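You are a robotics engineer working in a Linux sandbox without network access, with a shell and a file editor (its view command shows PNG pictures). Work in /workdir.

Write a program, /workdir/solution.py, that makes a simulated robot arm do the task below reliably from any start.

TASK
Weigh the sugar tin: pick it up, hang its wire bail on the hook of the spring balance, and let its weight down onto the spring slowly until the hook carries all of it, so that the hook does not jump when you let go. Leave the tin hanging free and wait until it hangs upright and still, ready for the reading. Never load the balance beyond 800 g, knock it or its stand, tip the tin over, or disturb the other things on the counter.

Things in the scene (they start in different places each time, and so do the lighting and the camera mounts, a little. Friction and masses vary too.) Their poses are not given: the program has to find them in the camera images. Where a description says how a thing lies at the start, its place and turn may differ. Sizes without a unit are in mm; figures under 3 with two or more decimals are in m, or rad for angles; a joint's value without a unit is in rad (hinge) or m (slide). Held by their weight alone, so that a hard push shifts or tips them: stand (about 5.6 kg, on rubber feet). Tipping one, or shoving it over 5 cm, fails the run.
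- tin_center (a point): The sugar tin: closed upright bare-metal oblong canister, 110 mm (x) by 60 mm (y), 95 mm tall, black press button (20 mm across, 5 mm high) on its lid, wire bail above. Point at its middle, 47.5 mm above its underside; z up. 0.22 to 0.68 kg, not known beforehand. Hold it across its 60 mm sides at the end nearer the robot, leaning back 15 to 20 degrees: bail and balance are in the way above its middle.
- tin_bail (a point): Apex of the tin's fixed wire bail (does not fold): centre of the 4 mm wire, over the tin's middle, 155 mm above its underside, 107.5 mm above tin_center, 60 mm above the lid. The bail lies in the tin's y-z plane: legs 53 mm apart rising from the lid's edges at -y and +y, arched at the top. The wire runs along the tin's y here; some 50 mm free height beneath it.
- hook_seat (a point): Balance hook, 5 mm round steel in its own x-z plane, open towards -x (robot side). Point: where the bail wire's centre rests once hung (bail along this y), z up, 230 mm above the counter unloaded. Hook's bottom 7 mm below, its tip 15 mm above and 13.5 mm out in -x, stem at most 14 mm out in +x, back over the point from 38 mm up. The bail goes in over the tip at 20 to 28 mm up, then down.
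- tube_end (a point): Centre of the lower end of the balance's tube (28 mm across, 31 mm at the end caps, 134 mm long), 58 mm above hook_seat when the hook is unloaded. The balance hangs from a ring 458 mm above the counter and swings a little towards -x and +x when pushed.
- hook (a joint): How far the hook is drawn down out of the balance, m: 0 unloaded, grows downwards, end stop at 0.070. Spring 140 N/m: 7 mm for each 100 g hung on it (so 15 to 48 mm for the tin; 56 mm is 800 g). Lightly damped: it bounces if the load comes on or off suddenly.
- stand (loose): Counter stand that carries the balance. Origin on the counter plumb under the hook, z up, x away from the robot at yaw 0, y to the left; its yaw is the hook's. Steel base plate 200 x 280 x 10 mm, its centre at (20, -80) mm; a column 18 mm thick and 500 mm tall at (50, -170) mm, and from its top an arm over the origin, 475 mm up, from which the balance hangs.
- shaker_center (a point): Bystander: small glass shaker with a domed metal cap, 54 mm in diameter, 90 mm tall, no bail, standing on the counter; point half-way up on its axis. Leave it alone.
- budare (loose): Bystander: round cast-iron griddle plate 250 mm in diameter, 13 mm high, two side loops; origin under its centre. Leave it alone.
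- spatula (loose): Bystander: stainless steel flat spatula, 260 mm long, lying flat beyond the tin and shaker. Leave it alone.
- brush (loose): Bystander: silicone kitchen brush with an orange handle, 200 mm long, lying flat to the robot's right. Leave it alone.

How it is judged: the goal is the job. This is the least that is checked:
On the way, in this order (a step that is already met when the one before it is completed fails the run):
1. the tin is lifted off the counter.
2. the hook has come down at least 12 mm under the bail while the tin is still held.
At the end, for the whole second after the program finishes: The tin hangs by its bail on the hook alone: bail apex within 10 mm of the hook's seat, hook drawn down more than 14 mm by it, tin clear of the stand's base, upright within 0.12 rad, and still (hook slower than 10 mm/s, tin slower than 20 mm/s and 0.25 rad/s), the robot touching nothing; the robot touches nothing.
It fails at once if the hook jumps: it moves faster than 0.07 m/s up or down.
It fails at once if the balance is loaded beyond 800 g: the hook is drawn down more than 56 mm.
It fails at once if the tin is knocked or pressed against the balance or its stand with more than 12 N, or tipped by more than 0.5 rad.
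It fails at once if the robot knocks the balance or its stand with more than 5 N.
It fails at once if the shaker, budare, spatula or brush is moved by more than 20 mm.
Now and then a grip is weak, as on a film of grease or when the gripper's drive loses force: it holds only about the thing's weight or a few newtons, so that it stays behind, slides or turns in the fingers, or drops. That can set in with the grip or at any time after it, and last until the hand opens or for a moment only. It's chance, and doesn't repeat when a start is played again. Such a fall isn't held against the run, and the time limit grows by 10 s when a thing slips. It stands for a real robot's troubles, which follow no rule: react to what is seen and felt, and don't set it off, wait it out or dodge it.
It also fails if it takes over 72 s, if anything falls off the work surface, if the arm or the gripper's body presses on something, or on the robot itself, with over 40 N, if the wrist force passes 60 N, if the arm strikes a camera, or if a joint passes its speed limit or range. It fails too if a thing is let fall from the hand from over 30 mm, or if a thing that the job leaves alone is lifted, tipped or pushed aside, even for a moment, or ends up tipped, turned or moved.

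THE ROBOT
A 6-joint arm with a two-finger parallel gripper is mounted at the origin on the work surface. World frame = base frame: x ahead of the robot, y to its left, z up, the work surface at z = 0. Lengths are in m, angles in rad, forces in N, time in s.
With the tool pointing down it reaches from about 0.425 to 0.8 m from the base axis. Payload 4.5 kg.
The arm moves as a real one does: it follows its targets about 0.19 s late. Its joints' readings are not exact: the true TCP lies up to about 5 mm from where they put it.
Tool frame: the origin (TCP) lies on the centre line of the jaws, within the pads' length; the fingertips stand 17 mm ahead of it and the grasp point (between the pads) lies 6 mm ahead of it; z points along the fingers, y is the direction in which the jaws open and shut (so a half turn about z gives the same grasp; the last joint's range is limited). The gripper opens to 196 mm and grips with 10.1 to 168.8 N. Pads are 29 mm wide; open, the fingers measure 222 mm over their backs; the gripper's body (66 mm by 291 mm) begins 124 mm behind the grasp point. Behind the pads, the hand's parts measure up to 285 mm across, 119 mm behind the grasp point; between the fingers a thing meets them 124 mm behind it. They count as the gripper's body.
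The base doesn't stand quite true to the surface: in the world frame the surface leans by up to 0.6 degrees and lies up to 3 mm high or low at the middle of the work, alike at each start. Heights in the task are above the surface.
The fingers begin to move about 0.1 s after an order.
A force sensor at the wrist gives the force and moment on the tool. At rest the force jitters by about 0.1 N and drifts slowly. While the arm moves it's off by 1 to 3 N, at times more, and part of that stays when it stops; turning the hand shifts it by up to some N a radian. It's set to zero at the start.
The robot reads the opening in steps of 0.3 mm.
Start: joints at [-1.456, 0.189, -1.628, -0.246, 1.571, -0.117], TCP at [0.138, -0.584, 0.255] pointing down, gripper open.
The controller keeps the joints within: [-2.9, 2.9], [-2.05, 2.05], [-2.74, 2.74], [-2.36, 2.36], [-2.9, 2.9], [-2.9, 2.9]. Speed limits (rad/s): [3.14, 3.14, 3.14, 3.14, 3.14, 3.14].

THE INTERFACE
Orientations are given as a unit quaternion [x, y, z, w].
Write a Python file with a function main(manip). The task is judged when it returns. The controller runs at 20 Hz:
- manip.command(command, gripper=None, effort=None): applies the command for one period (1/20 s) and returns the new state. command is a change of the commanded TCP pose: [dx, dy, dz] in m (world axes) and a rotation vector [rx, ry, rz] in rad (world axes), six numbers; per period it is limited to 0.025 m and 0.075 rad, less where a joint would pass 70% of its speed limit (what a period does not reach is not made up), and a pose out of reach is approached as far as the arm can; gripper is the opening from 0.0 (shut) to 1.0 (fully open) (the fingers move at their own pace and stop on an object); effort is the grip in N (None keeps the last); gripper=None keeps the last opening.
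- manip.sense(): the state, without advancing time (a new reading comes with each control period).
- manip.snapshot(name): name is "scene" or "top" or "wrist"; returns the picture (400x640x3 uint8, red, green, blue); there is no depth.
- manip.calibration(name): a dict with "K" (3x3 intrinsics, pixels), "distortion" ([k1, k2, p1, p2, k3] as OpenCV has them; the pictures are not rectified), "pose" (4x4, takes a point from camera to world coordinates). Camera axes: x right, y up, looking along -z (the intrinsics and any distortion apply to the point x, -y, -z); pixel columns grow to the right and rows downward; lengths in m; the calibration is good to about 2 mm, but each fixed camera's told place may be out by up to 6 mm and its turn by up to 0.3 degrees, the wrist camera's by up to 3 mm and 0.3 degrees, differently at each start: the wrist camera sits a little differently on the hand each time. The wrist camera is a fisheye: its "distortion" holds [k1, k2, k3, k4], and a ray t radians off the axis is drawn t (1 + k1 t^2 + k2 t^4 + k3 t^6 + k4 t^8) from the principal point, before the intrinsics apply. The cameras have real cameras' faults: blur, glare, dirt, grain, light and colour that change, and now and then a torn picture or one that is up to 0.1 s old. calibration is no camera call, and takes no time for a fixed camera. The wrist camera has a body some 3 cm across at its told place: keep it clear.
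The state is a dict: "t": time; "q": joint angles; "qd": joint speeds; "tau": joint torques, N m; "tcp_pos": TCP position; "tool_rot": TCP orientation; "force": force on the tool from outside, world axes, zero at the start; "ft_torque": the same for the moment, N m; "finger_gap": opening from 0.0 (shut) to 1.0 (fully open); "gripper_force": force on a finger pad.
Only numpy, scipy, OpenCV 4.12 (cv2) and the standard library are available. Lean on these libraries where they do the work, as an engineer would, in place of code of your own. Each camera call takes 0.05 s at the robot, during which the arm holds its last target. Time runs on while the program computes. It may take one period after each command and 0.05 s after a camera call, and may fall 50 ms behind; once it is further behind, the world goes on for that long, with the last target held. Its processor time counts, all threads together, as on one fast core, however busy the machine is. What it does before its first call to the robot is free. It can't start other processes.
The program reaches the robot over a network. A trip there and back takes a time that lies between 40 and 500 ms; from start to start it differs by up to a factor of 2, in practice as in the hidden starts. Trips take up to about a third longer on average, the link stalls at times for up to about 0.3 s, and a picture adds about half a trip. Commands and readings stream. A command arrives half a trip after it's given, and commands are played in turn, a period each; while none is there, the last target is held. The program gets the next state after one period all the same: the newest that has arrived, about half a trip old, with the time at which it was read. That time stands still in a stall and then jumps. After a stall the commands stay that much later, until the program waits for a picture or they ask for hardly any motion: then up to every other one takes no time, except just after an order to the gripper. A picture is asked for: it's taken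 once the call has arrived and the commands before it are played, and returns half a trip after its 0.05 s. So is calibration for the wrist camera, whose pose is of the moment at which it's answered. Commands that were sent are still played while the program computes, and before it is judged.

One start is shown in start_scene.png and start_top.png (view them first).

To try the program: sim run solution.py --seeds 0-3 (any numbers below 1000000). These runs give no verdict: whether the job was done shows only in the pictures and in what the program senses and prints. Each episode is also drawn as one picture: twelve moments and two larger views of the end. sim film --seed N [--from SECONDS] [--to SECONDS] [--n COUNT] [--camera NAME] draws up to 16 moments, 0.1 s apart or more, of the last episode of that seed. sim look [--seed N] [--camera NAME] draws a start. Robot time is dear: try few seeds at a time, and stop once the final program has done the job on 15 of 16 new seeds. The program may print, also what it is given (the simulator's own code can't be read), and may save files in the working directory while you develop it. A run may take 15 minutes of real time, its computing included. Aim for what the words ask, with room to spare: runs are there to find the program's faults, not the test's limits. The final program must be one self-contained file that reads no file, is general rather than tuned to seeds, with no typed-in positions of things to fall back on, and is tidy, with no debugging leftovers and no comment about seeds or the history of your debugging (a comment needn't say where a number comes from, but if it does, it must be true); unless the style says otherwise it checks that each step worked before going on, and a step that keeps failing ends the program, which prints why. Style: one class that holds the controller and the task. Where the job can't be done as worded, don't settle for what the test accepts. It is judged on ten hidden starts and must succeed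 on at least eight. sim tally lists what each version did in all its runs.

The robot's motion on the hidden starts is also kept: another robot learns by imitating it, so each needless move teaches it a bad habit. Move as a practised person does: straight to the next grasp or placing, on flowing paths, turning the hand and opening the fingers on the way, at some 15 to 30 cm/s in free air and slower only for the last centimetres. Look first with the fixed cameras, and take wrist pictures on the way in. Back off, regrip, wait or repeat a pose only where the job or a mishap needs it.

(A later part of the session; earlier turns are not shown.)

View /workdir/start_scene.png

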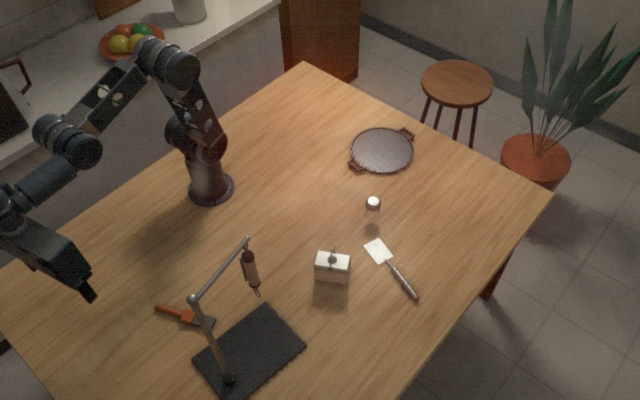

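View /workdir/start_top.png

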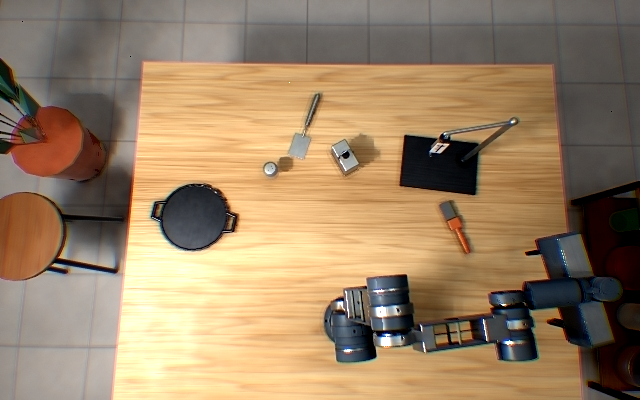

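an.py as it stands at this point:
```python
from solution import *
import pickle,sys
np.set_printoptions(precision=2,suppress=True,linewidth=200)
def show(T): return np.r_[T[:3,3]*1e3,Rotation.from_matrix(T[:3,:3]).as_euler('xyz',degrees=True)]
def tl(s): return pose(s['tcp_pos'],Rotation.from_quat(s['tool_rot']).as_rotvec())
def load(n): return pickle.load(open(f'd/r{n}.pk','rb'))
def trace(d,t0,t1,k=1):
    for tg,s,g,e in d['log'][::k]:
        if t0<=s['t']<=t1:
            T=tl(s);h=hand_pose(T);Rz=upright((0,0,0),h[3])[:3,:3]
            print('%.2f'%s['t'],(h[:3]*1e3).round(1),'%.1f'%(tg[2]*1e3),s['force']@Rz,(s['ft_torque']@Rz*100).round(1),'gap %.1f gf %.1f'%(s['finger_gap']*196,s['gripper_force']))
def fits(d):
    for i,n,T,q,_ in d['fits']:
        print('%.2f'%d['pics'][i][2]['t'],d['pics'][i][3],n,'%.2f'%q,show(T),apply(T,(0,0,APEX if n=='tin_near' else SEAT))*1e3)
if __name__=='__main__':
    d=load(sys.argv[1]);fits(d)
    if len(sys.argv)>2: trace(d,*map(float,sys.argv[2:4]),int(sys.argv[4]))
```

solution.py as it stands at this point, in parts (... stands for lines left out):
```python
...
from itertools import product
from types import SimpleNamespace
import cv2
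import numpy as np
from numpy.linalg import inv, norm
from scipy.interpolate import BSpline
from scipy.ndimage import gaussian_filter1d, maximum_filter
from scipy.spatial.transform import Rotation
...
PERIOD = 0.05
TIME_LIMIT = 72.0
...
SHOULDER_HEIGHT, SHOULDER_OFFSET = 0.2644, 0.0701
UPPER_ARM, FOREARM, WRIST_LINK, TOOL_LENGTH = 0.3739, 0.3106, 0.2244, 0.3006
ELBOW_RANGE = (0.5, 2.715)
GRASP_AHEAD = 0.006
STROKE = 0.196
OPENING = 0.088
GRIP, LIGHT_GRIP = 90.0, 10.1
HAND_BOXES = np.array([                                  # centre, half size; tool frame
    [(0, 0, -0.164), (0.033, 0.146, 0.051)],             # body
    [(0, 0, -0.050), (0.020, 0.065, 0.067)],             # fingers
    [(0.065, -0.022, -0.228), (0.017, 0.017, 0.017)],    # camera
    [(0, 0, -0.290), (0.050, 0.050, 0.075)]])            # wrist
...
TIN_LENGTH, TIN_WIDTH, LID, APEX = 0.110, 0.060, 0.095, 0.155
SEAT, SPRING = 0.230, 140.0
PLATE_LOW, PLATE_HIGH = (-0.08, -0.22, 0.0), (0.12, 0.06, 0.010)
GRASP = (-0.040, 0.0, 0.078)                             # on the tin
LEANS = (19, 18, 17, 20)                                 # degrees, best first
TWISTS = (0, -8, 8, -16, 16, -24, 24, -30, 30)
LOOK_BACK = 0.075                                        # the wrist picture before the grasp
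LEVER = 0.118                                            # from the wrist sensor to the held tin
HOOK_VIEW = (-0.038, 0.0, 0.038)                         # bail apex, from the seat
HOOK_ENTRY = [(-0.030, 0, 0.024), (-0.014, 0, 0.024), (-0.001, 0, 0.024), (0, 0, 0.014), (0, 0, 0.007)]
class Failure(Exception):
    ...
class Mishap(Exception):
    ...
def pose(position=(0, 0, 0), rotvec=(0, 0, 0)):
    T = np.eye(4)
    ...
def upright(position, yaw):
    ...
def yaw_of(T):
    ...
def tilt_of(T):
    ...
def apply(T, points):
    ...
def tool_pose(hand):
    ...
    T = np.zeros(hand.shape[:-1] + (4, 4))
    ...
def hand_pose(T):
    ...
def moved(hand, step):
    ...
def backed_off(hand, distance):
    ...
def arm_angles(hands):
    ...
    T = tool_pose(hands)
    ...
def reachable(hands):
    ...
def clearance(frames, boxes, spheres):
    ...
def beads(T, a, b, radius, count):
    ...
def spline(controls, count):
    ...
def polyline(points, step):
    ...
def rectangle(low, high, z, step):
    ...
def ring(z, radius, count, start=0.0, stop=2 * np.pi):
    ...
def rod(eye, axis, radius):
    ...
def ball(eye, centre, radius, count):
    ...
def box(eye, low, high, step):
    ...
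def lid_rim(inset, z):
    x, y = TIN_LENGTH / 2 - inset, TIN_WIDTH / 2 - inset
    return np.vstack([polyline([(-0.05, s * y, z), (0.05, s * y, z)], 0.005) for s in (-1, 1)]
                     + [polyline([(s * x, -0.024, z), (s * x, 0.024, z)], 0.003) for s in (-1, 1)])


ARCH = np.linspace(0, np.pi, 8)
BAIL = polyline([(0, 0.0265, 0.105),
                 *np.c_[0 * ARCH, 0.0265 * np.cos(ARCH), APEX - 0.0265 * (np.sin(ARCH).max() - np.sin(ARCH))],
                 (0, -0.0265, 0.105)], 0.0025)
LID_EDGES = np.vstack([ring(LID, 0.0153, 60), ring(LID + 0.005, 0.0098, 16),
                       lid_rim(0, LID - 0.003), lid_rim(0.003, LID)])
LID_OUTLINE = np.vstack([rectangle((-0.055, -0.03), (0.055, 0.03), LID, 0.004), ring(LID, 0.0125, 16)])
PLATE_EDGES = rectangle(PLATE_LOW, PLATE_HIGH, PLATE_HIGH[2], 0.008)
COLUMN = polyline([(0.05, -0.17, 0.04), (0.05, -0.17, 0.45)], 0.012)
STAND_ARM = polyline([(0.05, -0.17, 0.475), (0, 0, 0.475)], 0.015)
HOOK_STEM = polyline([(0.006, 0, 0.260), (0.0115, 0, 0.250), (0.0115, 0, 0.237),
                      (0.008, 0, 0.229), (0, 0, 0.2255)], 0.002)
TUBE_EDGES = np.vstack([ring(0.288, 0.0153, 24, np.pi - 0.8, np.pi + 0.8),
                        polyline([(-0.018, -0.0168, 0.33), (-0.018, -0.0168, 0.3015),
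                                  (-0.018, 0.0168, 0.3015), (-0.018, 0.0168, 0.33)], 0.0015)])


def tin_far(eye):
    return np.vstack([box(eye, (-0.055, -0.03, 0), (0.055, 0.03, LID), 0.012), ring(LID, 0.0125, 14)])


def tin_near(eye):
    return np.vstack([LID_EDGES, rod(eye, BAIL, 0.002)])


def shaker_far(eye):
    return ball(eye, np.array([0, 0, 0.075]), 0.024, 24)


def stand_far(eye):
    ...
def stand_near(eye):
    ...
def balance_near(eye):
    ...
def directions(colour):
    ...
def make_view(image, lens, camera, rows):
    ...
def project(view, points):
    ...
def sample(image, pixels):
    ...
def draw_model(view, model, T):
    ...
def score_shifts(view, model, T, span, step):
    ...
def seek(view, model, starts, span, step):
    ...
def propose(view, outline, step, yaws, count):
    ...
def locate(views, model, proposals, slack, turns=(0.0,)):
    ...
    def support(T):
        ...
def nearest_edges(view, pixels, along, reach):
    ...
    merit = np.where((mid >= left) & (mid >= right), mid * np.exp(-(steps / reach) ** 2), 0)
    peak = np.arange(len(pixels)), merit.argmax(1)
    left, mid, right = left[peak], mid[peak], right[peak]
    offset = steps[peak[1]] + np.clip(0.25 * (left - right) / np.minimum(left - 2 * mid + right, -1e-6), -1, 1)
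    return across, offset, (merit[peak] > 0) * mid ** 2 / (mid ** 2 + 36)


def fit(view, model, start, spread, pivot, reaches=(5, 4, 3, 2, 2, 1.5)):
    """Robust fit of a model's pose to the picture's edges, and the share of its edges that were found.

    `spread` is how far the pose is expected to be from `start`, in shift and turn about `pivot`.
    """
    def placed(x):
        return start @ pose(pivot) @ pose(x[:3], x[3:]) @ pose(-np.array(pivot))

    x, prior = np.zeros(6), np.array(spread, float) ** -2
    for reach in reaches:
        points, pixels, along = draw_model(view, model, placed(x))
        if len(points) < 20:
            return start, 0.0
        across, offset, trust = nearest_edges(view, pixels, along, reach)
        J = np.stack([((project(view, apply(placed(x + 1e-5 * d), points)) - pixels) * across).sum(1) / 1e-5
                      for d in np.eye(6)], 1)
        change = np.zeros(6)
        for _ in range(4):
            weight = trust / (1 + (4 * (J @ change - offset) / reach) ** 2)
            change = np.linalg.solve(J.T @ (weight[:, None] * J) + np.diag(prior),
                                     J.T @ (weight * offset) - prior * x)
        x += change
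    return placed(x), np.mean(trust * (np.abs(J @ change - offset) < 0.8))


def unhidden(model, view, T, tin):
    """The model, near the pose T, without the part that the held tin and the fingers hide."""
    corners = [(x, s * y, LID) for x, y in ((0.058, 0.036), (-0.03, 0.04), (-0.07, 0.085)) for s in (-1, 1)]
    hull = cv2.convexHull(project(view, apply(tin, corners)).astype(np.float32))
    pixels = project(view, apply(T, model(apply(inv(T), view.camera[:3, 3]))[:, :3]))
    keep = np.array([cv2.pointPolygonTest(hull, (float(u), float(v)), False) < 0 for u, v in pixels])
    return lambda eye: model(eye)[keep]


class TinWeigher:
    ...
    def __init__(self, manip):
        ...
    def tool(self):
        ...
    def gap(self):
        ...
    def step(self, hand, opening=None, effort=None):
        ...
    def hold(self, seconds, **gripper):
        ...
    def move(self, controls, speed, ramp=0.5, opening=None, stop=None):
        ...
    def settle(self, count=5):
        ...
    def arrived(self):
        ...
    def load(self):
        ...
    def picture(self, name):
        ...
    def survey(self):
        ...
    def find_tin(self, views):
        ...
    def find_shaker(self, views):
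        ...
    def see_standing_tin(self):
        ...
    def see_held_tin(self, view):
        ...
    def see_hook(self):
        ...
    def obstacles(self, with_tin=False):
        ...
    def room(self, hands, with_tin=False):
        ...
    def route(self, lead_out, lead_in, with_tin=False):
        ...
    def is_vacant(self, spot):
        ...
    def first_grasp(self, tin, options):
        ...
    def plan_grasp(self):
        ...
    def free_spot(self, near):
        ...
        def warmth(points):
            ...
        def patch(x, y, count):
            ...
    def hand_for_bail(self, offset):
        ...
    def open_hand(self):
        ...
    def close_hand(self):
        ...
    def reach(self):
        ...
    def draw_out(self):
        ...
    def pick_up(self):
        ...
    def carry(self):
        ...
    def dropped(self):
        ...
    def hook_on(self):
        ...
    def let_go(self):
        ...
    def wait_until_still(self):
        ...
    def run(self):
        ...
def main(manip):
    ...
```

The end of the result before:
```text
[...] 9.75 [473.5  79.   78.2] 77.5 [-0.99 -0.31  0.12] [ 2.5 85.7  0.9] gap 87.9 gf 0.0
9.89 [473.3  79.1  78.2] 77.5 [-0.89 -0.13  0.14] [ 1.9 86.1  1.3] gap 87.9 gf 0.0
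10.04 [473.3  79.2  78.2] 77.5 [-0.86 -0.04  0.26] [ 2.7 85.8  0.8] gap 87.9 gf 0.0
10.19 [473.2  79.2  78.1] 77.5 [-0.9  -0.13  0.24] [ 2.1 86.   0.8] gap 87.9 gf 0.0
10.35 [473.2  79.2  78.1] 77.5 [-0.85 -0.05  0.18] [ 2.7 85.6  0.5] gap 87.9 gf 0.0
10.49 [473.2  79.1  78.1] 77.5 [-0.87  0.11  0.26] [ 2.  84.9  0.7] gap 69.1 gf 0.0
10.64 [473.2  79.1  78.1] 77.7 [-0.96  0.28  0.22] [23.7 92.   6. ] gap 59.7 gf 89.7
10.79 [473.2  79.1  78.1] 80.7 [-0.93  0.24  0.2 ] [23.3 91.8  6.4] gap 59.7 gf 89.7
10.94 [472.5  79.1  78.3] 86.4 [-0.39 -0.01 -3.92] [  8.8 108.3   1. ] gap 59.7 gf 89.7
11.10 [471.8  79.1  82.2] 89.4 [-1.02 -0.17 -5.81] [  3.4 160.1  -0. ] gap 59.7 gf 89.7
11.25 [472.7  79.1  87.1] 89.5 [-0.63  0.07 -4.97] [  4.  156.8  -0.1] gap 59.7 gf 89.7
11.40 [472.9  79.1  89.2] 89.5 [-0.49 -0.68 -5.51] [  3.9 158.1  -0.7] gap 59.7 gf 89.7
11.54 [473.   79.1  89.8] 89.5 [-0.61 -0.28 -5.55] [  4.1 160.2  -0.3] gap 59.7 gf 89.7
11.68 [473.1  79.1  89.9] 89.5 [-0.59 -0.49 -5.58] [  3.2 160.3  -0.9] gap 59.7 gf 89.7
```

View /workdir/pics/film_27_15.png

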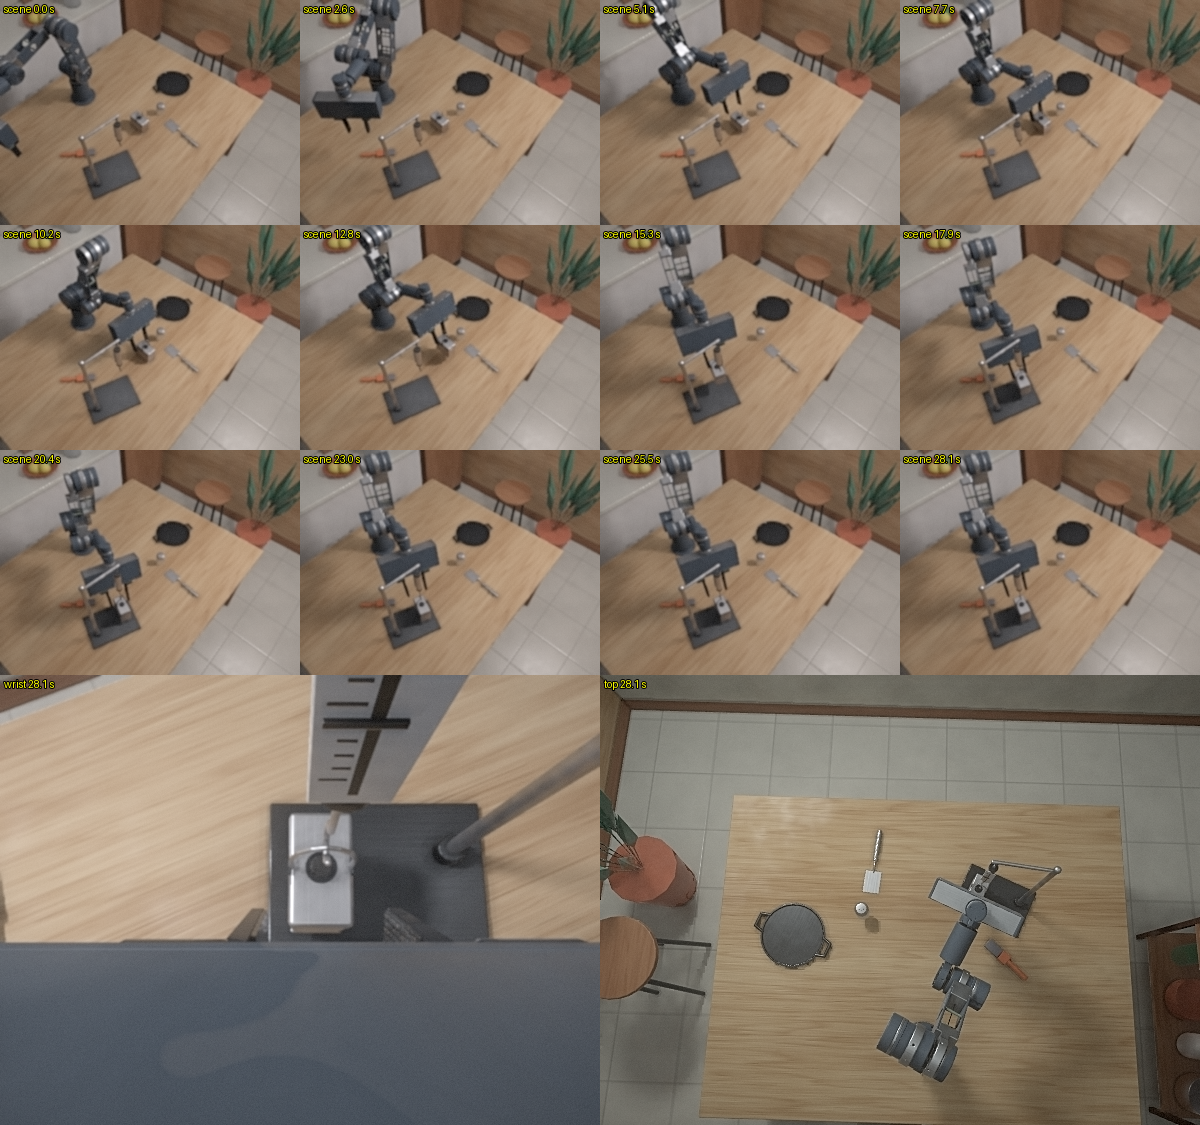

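```bash
cd /workdir; cat > ov.py <<'E'
from an import *
import solution as S
def viewof(d,i):
    n,im,s,_=d['pics'][i];w=d['w']
    return make_view(im,d['cal']['wrist'],tl(s)@w['mount'],245),im
def over(im,v,items,k=4,box=(285,445,0,250)):
    big=cv2.resize(np.clip(im*(190/np.percentile(im[:245],85)),0,255).astype(np.uint8),None,fx=k,fy=k,interpolation=cv2.INTER_CUBIC)
    for m,T,c in items:
        for p in draw_model(v,m,T)[1]: cv2.circle(big,tuple(np.round((p+.5)*k-.5).astype(int).tolist()),1,c,-1)
    return big[box[2]*k:box[3]*k,box[0]*k:box[1]*k,::-1]
if __name__=='__main__':
  ims=[]
  for n in sys.argv[1:]:
    d=load(n);i=[f[0] for f in d['fits'] if f[1]=='balance_near'][-1];v,im=viewof(d,i)
    ims.append(over(im,v,[(tin_near if f[1]=='tin_near' else balance_near,f[2],{'tin_near':(0,255,0),'balance_near':(255,0,0)}.get(f[1],(0,100,255))) for f in d['fits'] if f[0]==i]))
  cv2.imwrite('z.png',np.hstack(ims))
E
python3 ov.py 13 15; python3 an.py 15 16 20 4 | tail -22
```

View /workdir/z.png

```text
26.52 wait_until_still tin_near 0.67 [ 577.74 -185.06   39.58    1.06   -1.51  -23.32] [ 572.85 -186.08  194.5 ]
26.69 wait_until_still tin_near 0.67 [ 577.73 -185.09   39.55    1.03   -1.51  -23.33] [ 572.86 -186.04  194.47]
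16.09 [ 523.7 -167.4  174.8] 174.5 [-1.15  0.1  -5.47] [  4.  163.4  -0.2] gap 59.7 gf 89.7
16.30 [ 533.3 -171.4  174.9] 170.9 [-0.72  0.3  -5.82] [  3.9 158.9   0.2] gap 59.7 gf 89.7
16.49 [ 539.5 -174.1  170.6] 161.3 [-0.42 -0.13 -5.03] [  2.9 149.8   0.4] gap 59.7 gf 89.7
16.68 [ 541.8 -175.1  163.1] 157.5 [-0.57 -0.44 -5.13] [  4.2 159.2  -0.2] gap 59.7 gf 89.7
16.89 [ 541.7 -175.1  158.1] 155.5 [-0.19 -0.45 -5.55] [  3.5 162.4  -0.9] gap 59.7 gf 89.7
17.10 [ 541.8 -175.1  155.7] 152.3 [-0.48 -0.05 -5.12] [  4.  160.3   0.5] gap 59.7 gf 89.7
17.29 [ 541.8 -175.1  152.7] 149.1 [-0.68 -0.36 -5.2 ] [  4.7 154.6   1.2] gap 59.7 gf 89.7
17.49 [ 541.8 -175.1  149.6] 145.7 [-0.32 -0.55 -4.85] [  7.6 149.6   1.5] gap 59.7 gf 89.7
17.69 [ 541.8 -175.1  146.1] 140.9 [-0.75  0.28 -3.92] [  8.  142.5   3.3] gap 59.7 gf 89.7
17.90 [ 541.8 -175.1  141.3] 136.1 [-0.71  0.27 -3.1 ] [  9.5 134.2   4.4] gap 59.7 gf 89.7
18.10 [ 541.8 -175.1  136.6] 131.3 [-0.61  0.07 -2.48] [ 10.3 125.8   4.2] gap 59.7 gf 89.7
18.30 [ 541.8 -175.1  131.7] 126.5 [-0.49  0.13 -1.9 ] [ 10.4 118.3   5.2] gap 59.7 gf 89.7
18.50 [ 541.8 -175.1  127. ] 121.7 [-0.37  0.41 -1.21] [ 11.1 109.1   5. ] gap 59.7 gf 89.7
18.70 [ 541.8 -175.1  122.2] 117.1 [-0.36  0.18 -0.7 ] [ 10.6 100.9   5.1] gap 59.7 gf 89.7
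18.90 [ 541.8 -175.1  117.7] 114.5 [-1.09  0.52 -0.02] [ 9.  94.   4.9] gap 59.7 gf 89.7
19.10 [ 541.8 -175.1  114.9] 113.3 [-0.77  0.01 -0.02] [10.3 88.6  4.6] gap 59.7 gf 89.7
19.28 [ 541.7 -175.   113.6] 112.8 [-0.81 -0.1   0.33] [ 9.5 86.7  5. ] gap 59.7 gf 89.7
19.48 [ 541.7 -175.   112.9] 112.8 [-0.71  0.16  0.47] [ 7.9 85.1  4.6] gap 59.7 gf 89.7
19.70 [ 541.7 -175.   112.8] 112.8 [-0.83  0.18  0.58] [ 8.2 84.5  4.5] gap 59.7 gf 89.7
19.90 [ 541.7 -175.   112.8] 112.8 [-0.84  1.24  0.64] [27.  86.7 18.1] gap 60.0 gf 10.1
```

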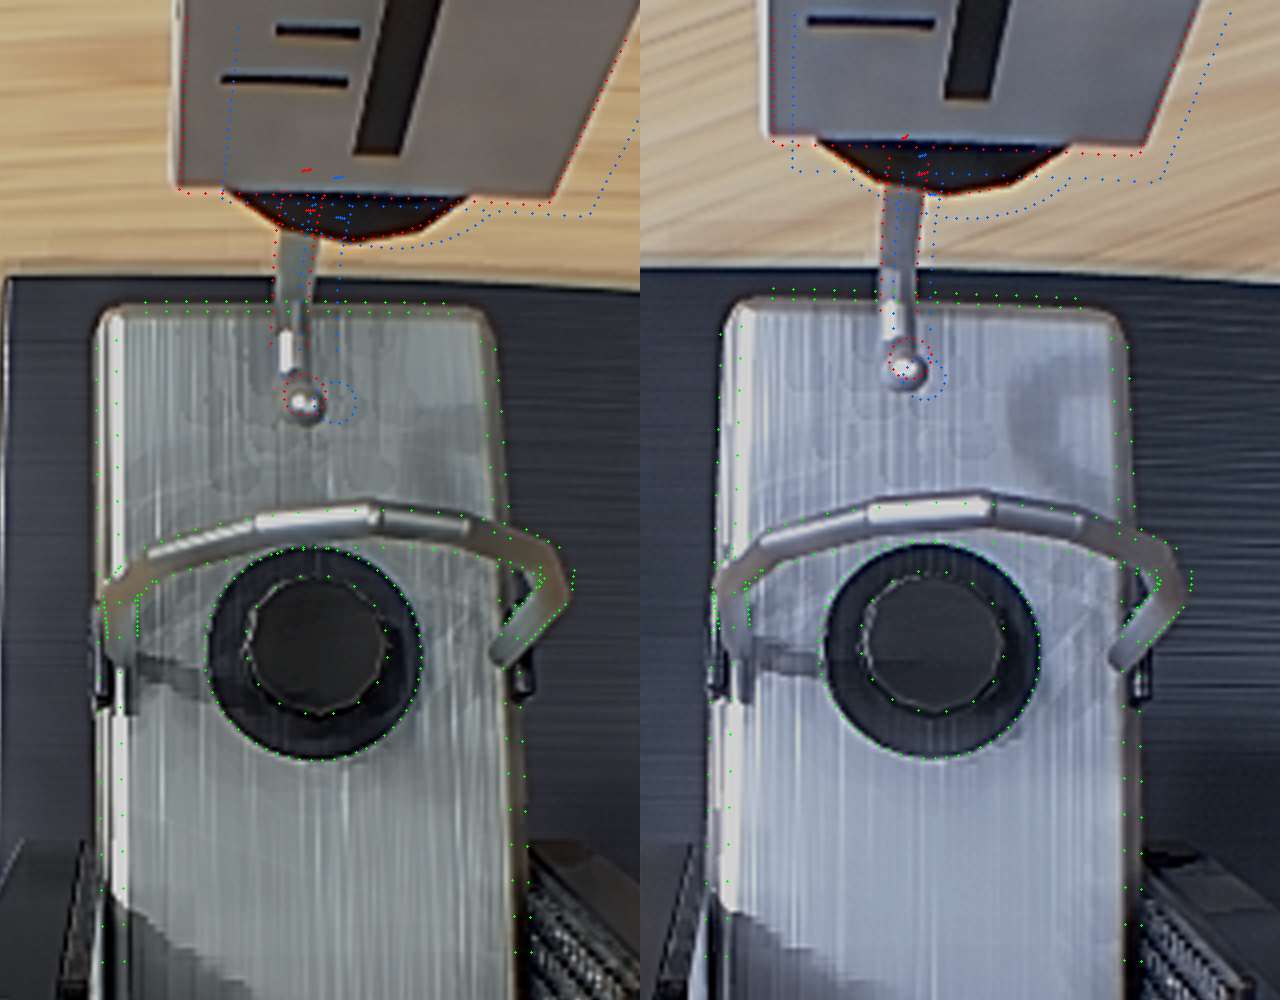

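```bash
cd /workdir; python3 - <<'E'
s=open('solution.py').read()
s=s.replace('''LID_EDGES = np.vstack([ring(LID, 0.0153, 60), ring(LID + 0.005, 0.0098, 16),
                       lid_rim(0, LID - 0.003), lid_rim(0.003, LID)])
''','''BUTTON_EDGES = np.vstack([ring(LID, 0.0153, 60), ring(LID + 0.005, 0.0098, 16)])
RIM_EDGES = np.vstack([lid_rim(0, LID - 0.003), lid_rim(0.003, LID)])
''').replace('''def tin_near(eye):
    return np.vstack([LID_EDGES, rod(eye, BAIL, 0.002)])
''','''def tin_middle(eye):
    return np.vstack([BUTTON_EDGES, rod(eye, BAIL, 0.002)])


def tin_near(eye):
    return np.vstack([tin_middle(eye), RIM_EDGES])
''').replace('''def fit(view, model, start, spread, pivot, reaches=(5, 4, 3, 2, 2, 1.5)):''','''def fit(view, stages, start, spread, pivot):''').replace('''    `spread` is how''','''    Each stage is a model and how many pixels its edges may be out.
    `spread` is how''').replace("    for reach in reaches:\n","    for model, reach in stages:\n")
s=s.replace('''def unhidden(''','''def fit_tin(view, starts, span, spread):
    """Pose of the tin in a wrist picture, or None. The lid's double rim joins in only once the rest fits."""
    start, _ = seek(view, tin_near, starts, span, 0.0012)
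    stages = [(tin_middle, 5), (tin_middle, 3), (tin_middle, 2), (tin_near, 2), (tin_near, 1.5), (tin_near, 1.5)]
    tin, found = fit(view, stages, start, spread, (0, 0, LID))
    return tin if found > 0.35 else None


def unhidden(''')
open('solution.py','w').write(s)
E
cat > cal.py <<'E'
from ov import *
import glob
from scipy.optimize import least_squares
def mk(p):
    disk,btn,ox,oz,ix,iy,oy,ah,bw=p
    bail=polyline([(0,bw,.105),*np.c_[0*ARCH,bw*np.cos(ARCH),APEX-ah*(np.sin(ARCH).max()-np.sin(ARCH))],(0,-bw,.105)],1)
    bail=np.vstack([np.c_[a+(np.arange(5)[:,None]+.5)/5*(b-a),np.tile((b-a)/norm(b-a),(5,1))] for a,b in zip(*(lambda P:(P[:-1],P[1:]))(np.array([(0,bw,.105),*np.c_[0*ARCH,bw*np.cos(ARCH),APEX-ah*(np.sin(ARCH).max()-np.sin(ARCH))],(0,-bw,.105)])))])
    def rim(x,y,z): return np.vstack([polyline([(-0.05,s*y,z),(0.05,s*y,z)],.005) for s in(-1,1)]+[polyline([(s*x,-.024,z),(s*x,.024,z)],.003) for s in(-1,1)])
    R=np.vstack([ring(LID,disk,60),ring(LID+.005,btn,16),rim(.055-ox,.03-oy,LID-oz),rim(.055-ix,.03-iy,LID)])
    return lambda eye:np.vstack([rod(eye,bail,.002),R])
V=[]
m=load(13)['w']['mount'];lens=load(13)['cal']['wrist']
for f in sorted(glob.glob('d/p3_*')):
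    L,pics,tin,st,_=pickle.load(open(f,'rb'));T=upright((*tin[:2],0),tin[2])
    for name,im,cal,s,_ in pics:
        v=make_view(im,lens,tl(s)@m,245)
        if name in('lift','h80','h55','h38'): T=tl(s)@inh
        T=fit_tin(v,[upright(T[:3,3],yaw_of(T))],.012,(.01,.01,.01,.005,.02,.05));inh=inv(tl(s))@T
        if name in('look','open','lift','h55'):V.append((f,name,v,T,tl(s),im))
for f in sorted(glob.glob('d/r*.pk')):
    d=pickle.load(open(f,'rb'))
    for i,n,T,q,st in [x for x in d['fits'] if x[1]=='tin_near'][:3]:
        v,im=viewof(d,i);V.append((f,d['pics'][i][3],v,fit_tin(v,[upright(T[:3,3],yaw_of(T))],.006,(.01,.01,.01,.005,.02,.05)),tl(d['pics'][i][2]),im))
for f,n,v,T,H,im in V: print(f,n,show(T),apply(inv(H)@T,(0,0,APEX))*1e3)
# mean signed offsets of the profile around each edge group
groups=dict(disk=ring(LID,.0153,60),far=polyline([(.055,-.02,.092),(.055,.02,.092)],.002),near=polyline([(-.055,.02,.092),(-.055,-.02,.092)],.002),left=polyline([(.045,.03,.092),(.02,.03,.092)],.002),right=polyline([(.02,-.03,.092),(.045,-.03,.092)],.002))
rows=[]
for f,n,v,T,H,im in V:
    row=[]
    for g,E in groups.items():
        out=np.cross(E[:,3:],(0,0,1));s=np.arange(-.007,.004,.0001)
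        pr=sample(v.colour,project(v,apply(T,E[:,None,:3]+s[None,:,None]*out[:,None]))).mean(0)
        r=np.tile(pr[None],(24,1,1));r[:4,70]=(255,0,0);row+=[r,np.zeros((24,6,3))]
    rows.append(np.hstack(row))
cv2.imwrite('z.png',cv2.resize(np.clip(np.vstack(rows),0,255).astype(np.uint8)[...,::-1],None,fx=2,fy=2))
E
python3 cal.py
```

View /workdir/z.png

```text
d/p3_234.pk look [625.24 232.54  -1.69   0.01  -0.5   -8.14] [60.45  1.   27.12]
d/p3_234.pk open [625.59 231.72  -1.69  -0.07  -0.75  -8.08] [ 61.01   1.61 -52.06]
d/p3_234.pk lift [626.04 234.28   9.75   0.09  -0.29  -9.17] [ 62.11  -0.65 -51.16]
d/p3_234.pk h55 [571.91 -96.61  98.58  -0.04  -0.78  19.35] [ 61.93  -0.79 -52.05]
d/p3_261.pk look [538.28 263.26  -5.54  -0.01  -0.63  17.35] [58.72 -2.87 30.66]
d/p3_261.pk open [538.27 262.48  -4.8   -0.05  -0.68  16.34] [ 59.38  -2.21 -49.36]
d/p3_261.pk lift [539.56 260.78   7.87  -0.    -0.52  19.16] [ 60.65  -0.04 -49.67]
d/p3_261.pk h55 [ 451.95 -209.46   98.14   -0.08   -0.64  -14.96] [ 60.67  -0.57 -52.  ]
d/p3_51.pk look [534.79  51.05   0.26   0.05  -0.72  -2.14] [58.18 -0.3  24.17]
d/p3_51.pk open [535.55  50.11  -1.38  -0.08  -1.04  -2.23] [ 58.23   0.22 -53.34]
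d/p3_51.pk lift [536.12  48.42  10.1    0.03  -0.86  -0.69] [ 59.07   2.28 -52.52]
d/p3_51.pk h55 [ 531.88 -169.42   98.17    0.01   -0.98   -1.38] [ 58.95   2.22 -52.62]
d/r13.pk reach [534.97  50.62  -0.34  -0.19  -0.51  -4.31] [58.22  0.53 21.35]
d/r13.pk pick_up [535.85  48.63  10.23  -0.08  -0.93  -1.49] [ 61.68   1.93 -50.89]
d/r13.pk hook_on [ 552.11 -168.33  113.     -0.07   -1.14   -1.19] [ 61.57   1.79 -51.46]
d/r15.pk reach [463.62  77.44  -0.8    0.02  -0.53  -2.94] [52.69 -1.75 15.54]
d/r15.pk pick_up [513.83  78.84  11.9    0.04  -0.31  -4.13] [ 62.74  -1.67 -53.64]
d/r15.pk hook_on [ 538.21 -176.28  115.29   -0.05   -1.25  -24.21] [ 62.32  -2.02 -55.43]
```

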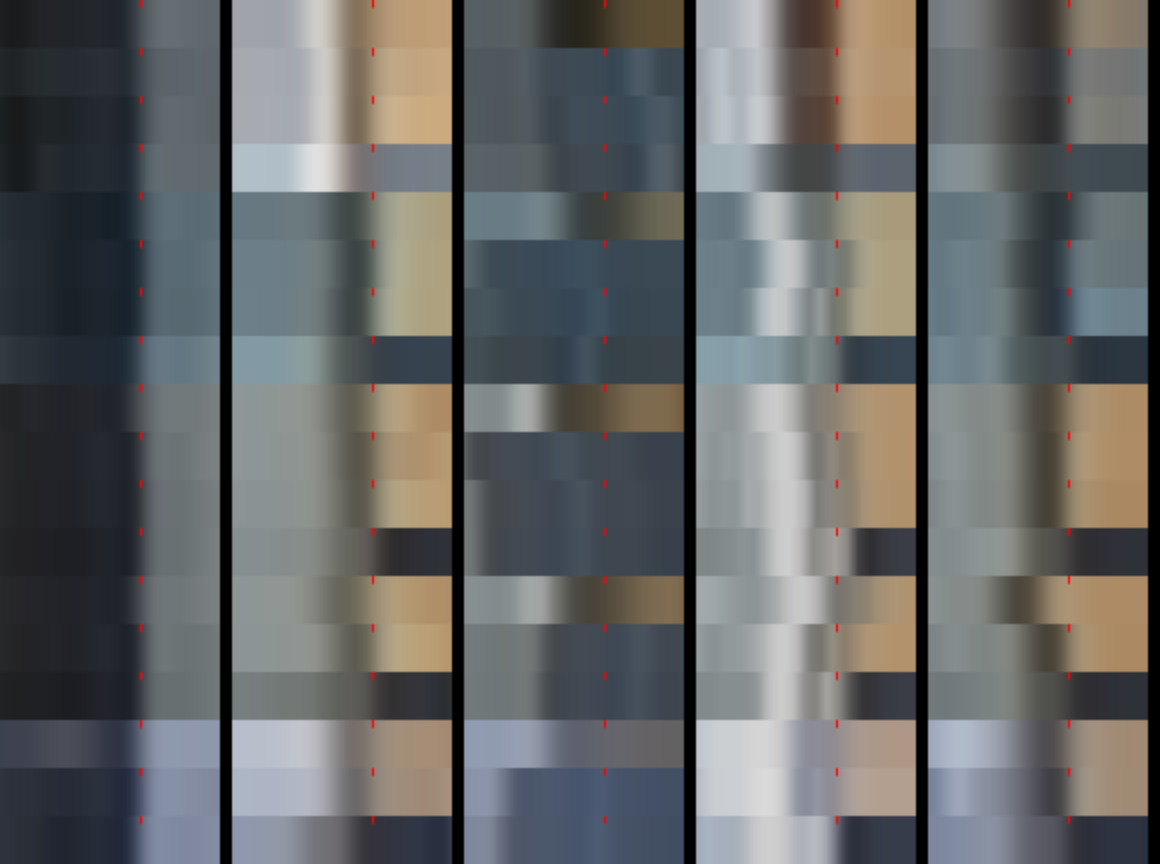

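```bash
cd /workdir; cat > cal2.py <<'E'
src=open('cal.py').read().split('for f,n,v,T,H,im in V: print')[0];exec(src)
def variant(name,disk,rim,stg):
    B=np.vstack([ring(LID,disk,60),ring(LID+.005,.0098,16)])
    mid=lambda e:np.vstack([B,rod(e,BAIL,.002)]);full=lambda e:np.vstack([mid(e),*rim])
    z=[];p=[];y=[];q=[]
    for f,n,v,T,H,im in V:
        T0=upright(T[:3,3]+(.001,.001,.002),yaw_of(T)+.02)
        T,fd=fit(v,[({'m':mid,'f':full}[a],r) for a,r in stg],T0,(.01,.01,.01,.005,.02,.05),(0,0,LID))
        a=apply(inv(H)@T,(0,0,APEX))*1e3;z.append(apply(T,(0,0,LID))[2]*1e3-95 if n in('look','open','reach') else a[2]);p.append(show(T)[4]);y.append(show(T)[5]-np.degrees(hand_pose(H)[3]));q.append(fd)
    print(name);print(' z',np.round(z,1));print(' p',np.round(p,1));print(' y',np.round(y,1),min(q))
print([v[1] for v in V])
variant('mid',.0153,[],[('m',r) for r in(5,3,2,1.5,1.5)])
variant('outer',.0153,[lid_rim(0,.0925)],[('f',r) for r in(5,3,2,1.5,1.5)])
variant('outer2',.0153,[lid_rim(0,.0925)],[('m',5),('m',3),('f',3),('f',2),('f',1.5),('f',1.5)])
variant('outer3',.0152,[lid_rim(-.0002,.0925)],[('m',5),('m',3),('f',3),('f',2),('f',1.5),('f',1.5)])
E
python3 cal2.py
```

```text
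['look', 'open', 'lift', 'h55', 'look', 'open', 'lift', 'h55', 'look', 'open', 'lift', 'h55', 'reach', 'pick_up', 'hook_on', 'reach', 'pick_up', 'hook_on']
mid
 z [  3.3  -3.2 -53.  -53.9  -1.1   1.8 -53.2 -54.3   2.2  -2.3 -58.9 -57.9   3.3 -53.2 -55.   -0.5 -55.7 -54.6]
 p [ 2.1  1.8  1.8  2.8  1.7  2.7  2.2  2.3  1.3  0.6  2.3  0.6  2.2  1.8 -0.2  1.5  1.5 -0.2]
 y [-2.   1.  -4.2 -2.4  1.2  0.7  4.5  1.8  2.2  1.5  2.4  2.8 -1.   3.5  2.8  6.6 -2.1  0.8] 0.31402437295485097
outer
 z [  2.1  -0.1 -53.  -53.9  -3.3   0.7 -52.3 -53.6  -0.6   4.  -56.8 -51.9  -5.2 -55.4 -55.1 -11.8 -54.9 -53.9]
 p [ 2.6  2.5  2.   0.9  1.1  2.6  1.3  2.1  0.7  2.4  2.4  1.9  1.5  2.4 -0.7  0.8  1.7 -0.8]
 y [-0.4 -0.8 -1.6 -1.7 -2.1 -2.2  0.2 -0.1 -1.3 -0.8  0.8  1.9  0.1  1.   1.9 -0.5 -1.1 -1.1] 0.3417265425806731
outer2
 z [  2.4  -1.1 -51.8 -51.9  -2.1   1.5 -52.4 -53.6   0.8  -4.4 -56.9 -54.1   4.  -55.9 -53.7  -0.7 -54.9 -54.5]
 p [ 2.8  2.4  2.   3.3  1.8  2.8  2.4  2.1  0.8  1.1  2.4  1.2  2.3  2.5 -0.3  1.6  1.7 -0.8]
 y [-0.2 -0.8 -5.2 -1.6  1.1  0.9  4.7 -0.1 -1.2  0.7  0.8  2.1  1.3  2.2  2.6  5.7 -1.1  0.2] 0.3558634022525233
outer3
 z [  1.8  -2.6 -53.  -52.   -1.3   2.6 -53.7 -53.5   1.2  -4.5 -55.7 -53.3   3.6 -51.6 -55.5   0.3 -54.8 -53.1]
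 p [ 2.9  2.3  2.   3.4  1.3  2.6  2.2  2.2  0.9  1.2 -0.   0.8  2.3  0.  -0.5  1.6  1.8 -0.8]
 y [-0.1 -0.9 -4.3 -1.7 -1.6  0.4  4.4 -0.1 -1.   0.2  2.9  2.8  1.3  2.7  2.1  6.1 -1.1  0.1] 0.3359709980554498
```

```bash
cd /workdir; python3 - <<'E'
s=open('cal2.py').read()
s=s.replace("        T,fd=fit","        T0,_=seek(v,full,[T0@pose((0,0,LID))@pose(rotvec=(0,a,0))@pose((0,0,-LID)) for a in np.radians([-2,-1,0,1,2])],.005,.0005)\n        T,fd=fit").replace("(5,3,2,1.5,1.5)","(3,3,2,1.5,1.5)").replace("('m',5)","('m',3)")
s+="variant('both',.0153,[lid_rim(0,.092),lid_rim(.003,.095)],[('f',r) for r in(3,3,2,1.5,1.5)])\n"
s+="variant('outer4',.0152,[lid_rim(-.0002,.0925)],[('f',r) for r in(4,3,2,2,1.5,1.5)])\n"
open('cal2.py','w').write(s)
E
python3 cal2.py
```

```text
['look', 'open', 'lift', 'h55', 'look', 'open', 'lift', 'h55', 'look', 'open', 'lift', 'h55', 'reach', 'pick_up', 'hook_on', 'reach', 'pick_up', 'hook_on']
mid
 z [ -2.6  -0.7 -52.2 -52.2  -4.9  -2.6 -51.9 -52.3  -1.4   0.6 -54.8 -54.2  -0.5 -53.3 -53.1  -1.5 -54.9 -54. ]
 p [-0.7 -1.  -1.3 -1.  -1.1 -1.  -0.9 -1.1 -1.3 -1.3 -1.2 -1.2 -1.5 -1.3 -1.4 -0.6 -0.9 -1.2]
 y [-0.   0.1 -1.1 -1.2 -2.  -2.8  0.  -0.4 -1.2 -1.   0.5  0.6  0.6  0.6  0.4  1.3 -1.2 -1.6] 0.5983647546903645
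outer
 z [ -1.8  -2.3 -50.7 -51.3  -6.6  -4.3 -49.2 -53.   -2.8  -1.4 -52.6 -53.   -0.  -50.9 -51.5  -0.7 -53.8 -53.8]
 p [-0.5 -0.7 -0.2 -0.7 -0.7 -0.6 -0.5 -1.1 -1.  -1.  -0.8 -0.9 -0.9 -0.9 -1.1 -0.4 -0.6 -1. ]
 y [-0.5 -0.5 -1.4 -1.3 -2.  -2.3  0.  -0.  -0.9 -1.1  0.5  0.8  0.9  0.7  1.   1.6 -1.2 -1.2] 0.5770571578956117
outer2
 z [ -2.   -2.3 -50.7 -51.5  -6.4  -4.3 -49.5 -53.1  -3.   -1.4 -52.5 -53.   -2.5 -50.9 -51.5  -0.8 -55.  -53.5]
 p [-0.7 -0.7 -0.2 -0.8 -0.7 -0.6 -0.5 -1.1 -1.  -1.  -0.8 -0.9 -1.1 -0.9 -1.1 -0.4 -0.8 -1. ]
 y [-0.5 -0.5 -1.3 -1.4 -1.9 -2.3  0.1 -0.  -0.9 -1.1  0.4  0.8  0.9  0.7  1.   1.5 -1.  -1.2] 0.5818525856696031
outer3
 z [ -2.6  -3.2 -50.2 -51.8  -6.   -4.3 -49.8 -53.3  -2.6  -1.1 -52.9 -52.9  -0.5 -51.  -51.   -1.3 -56.2 -55.1]
 p [-0.5 -0.7 -0.1 -0.8 -0.5 -0.5 -0.4 -1.2 -0.8 -0.8 -0.7 -0.8 -0.9 -0.8 -1.  -0.3 -0.7 -1.2]
 y [-0.5 -0.5 -1.5 -1.5 -1.9 -2.3  0.3 -0.2 -0.8 -0.9  0.8  0.9  1.   0.9  1.   1.6 -0.6 -1.3] 0.5702388325197434
both
 z [ -1.8  -1.7 -51.3 -52.   -2.2  -4.4 -49.9 -51.3   4.3  -1.4 -52.5 -52.7   2.5 -50.9 -51.6  -0.8 -53.2 -56.2]
 p [-0.6 -0.8 -0.3 -0.9 -0.4 -0.6 -0.5 -0.5 -1.8 -1.1 -0.9 -1.  -1.3 -1.  -1.2 -0.5 -0.3 -1.5]
 y [-0.6 -0.6 -1.7 -1.6 -2.3 -2.1  0.4  0.1 -0.9 -1.2  0.3  0.6  1.   0.6  0.9  1.6 -1.3 -1.2] 0.5402114562812224
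outer4
 z [ -2.6  -3.2 -50.3 -50.9  -6.1  -4.4 -49.5 -53.3  -2.6  -1.2 -52.8 -52.9  -0.6 -50.9 -51.   -1.3 -55.9 -52.2]
 p [-0.5 -0.7 -0.1 -0.5 -0.5 -0.5 -0.4 -1.1 -0.8 -0.9 -0.7 -0.8 -0.9 -0.8 -1.  -0.3 -0.8 -0.6]
 y [-0.5 -0.5 -1.5 -1.5 -1.9 -2.3  0.4 -0.2 -0.8 -1.   0.8  0.9  1.   0.8  1.   1.7 -0.9 -1.3] 0.5588988206294309
```

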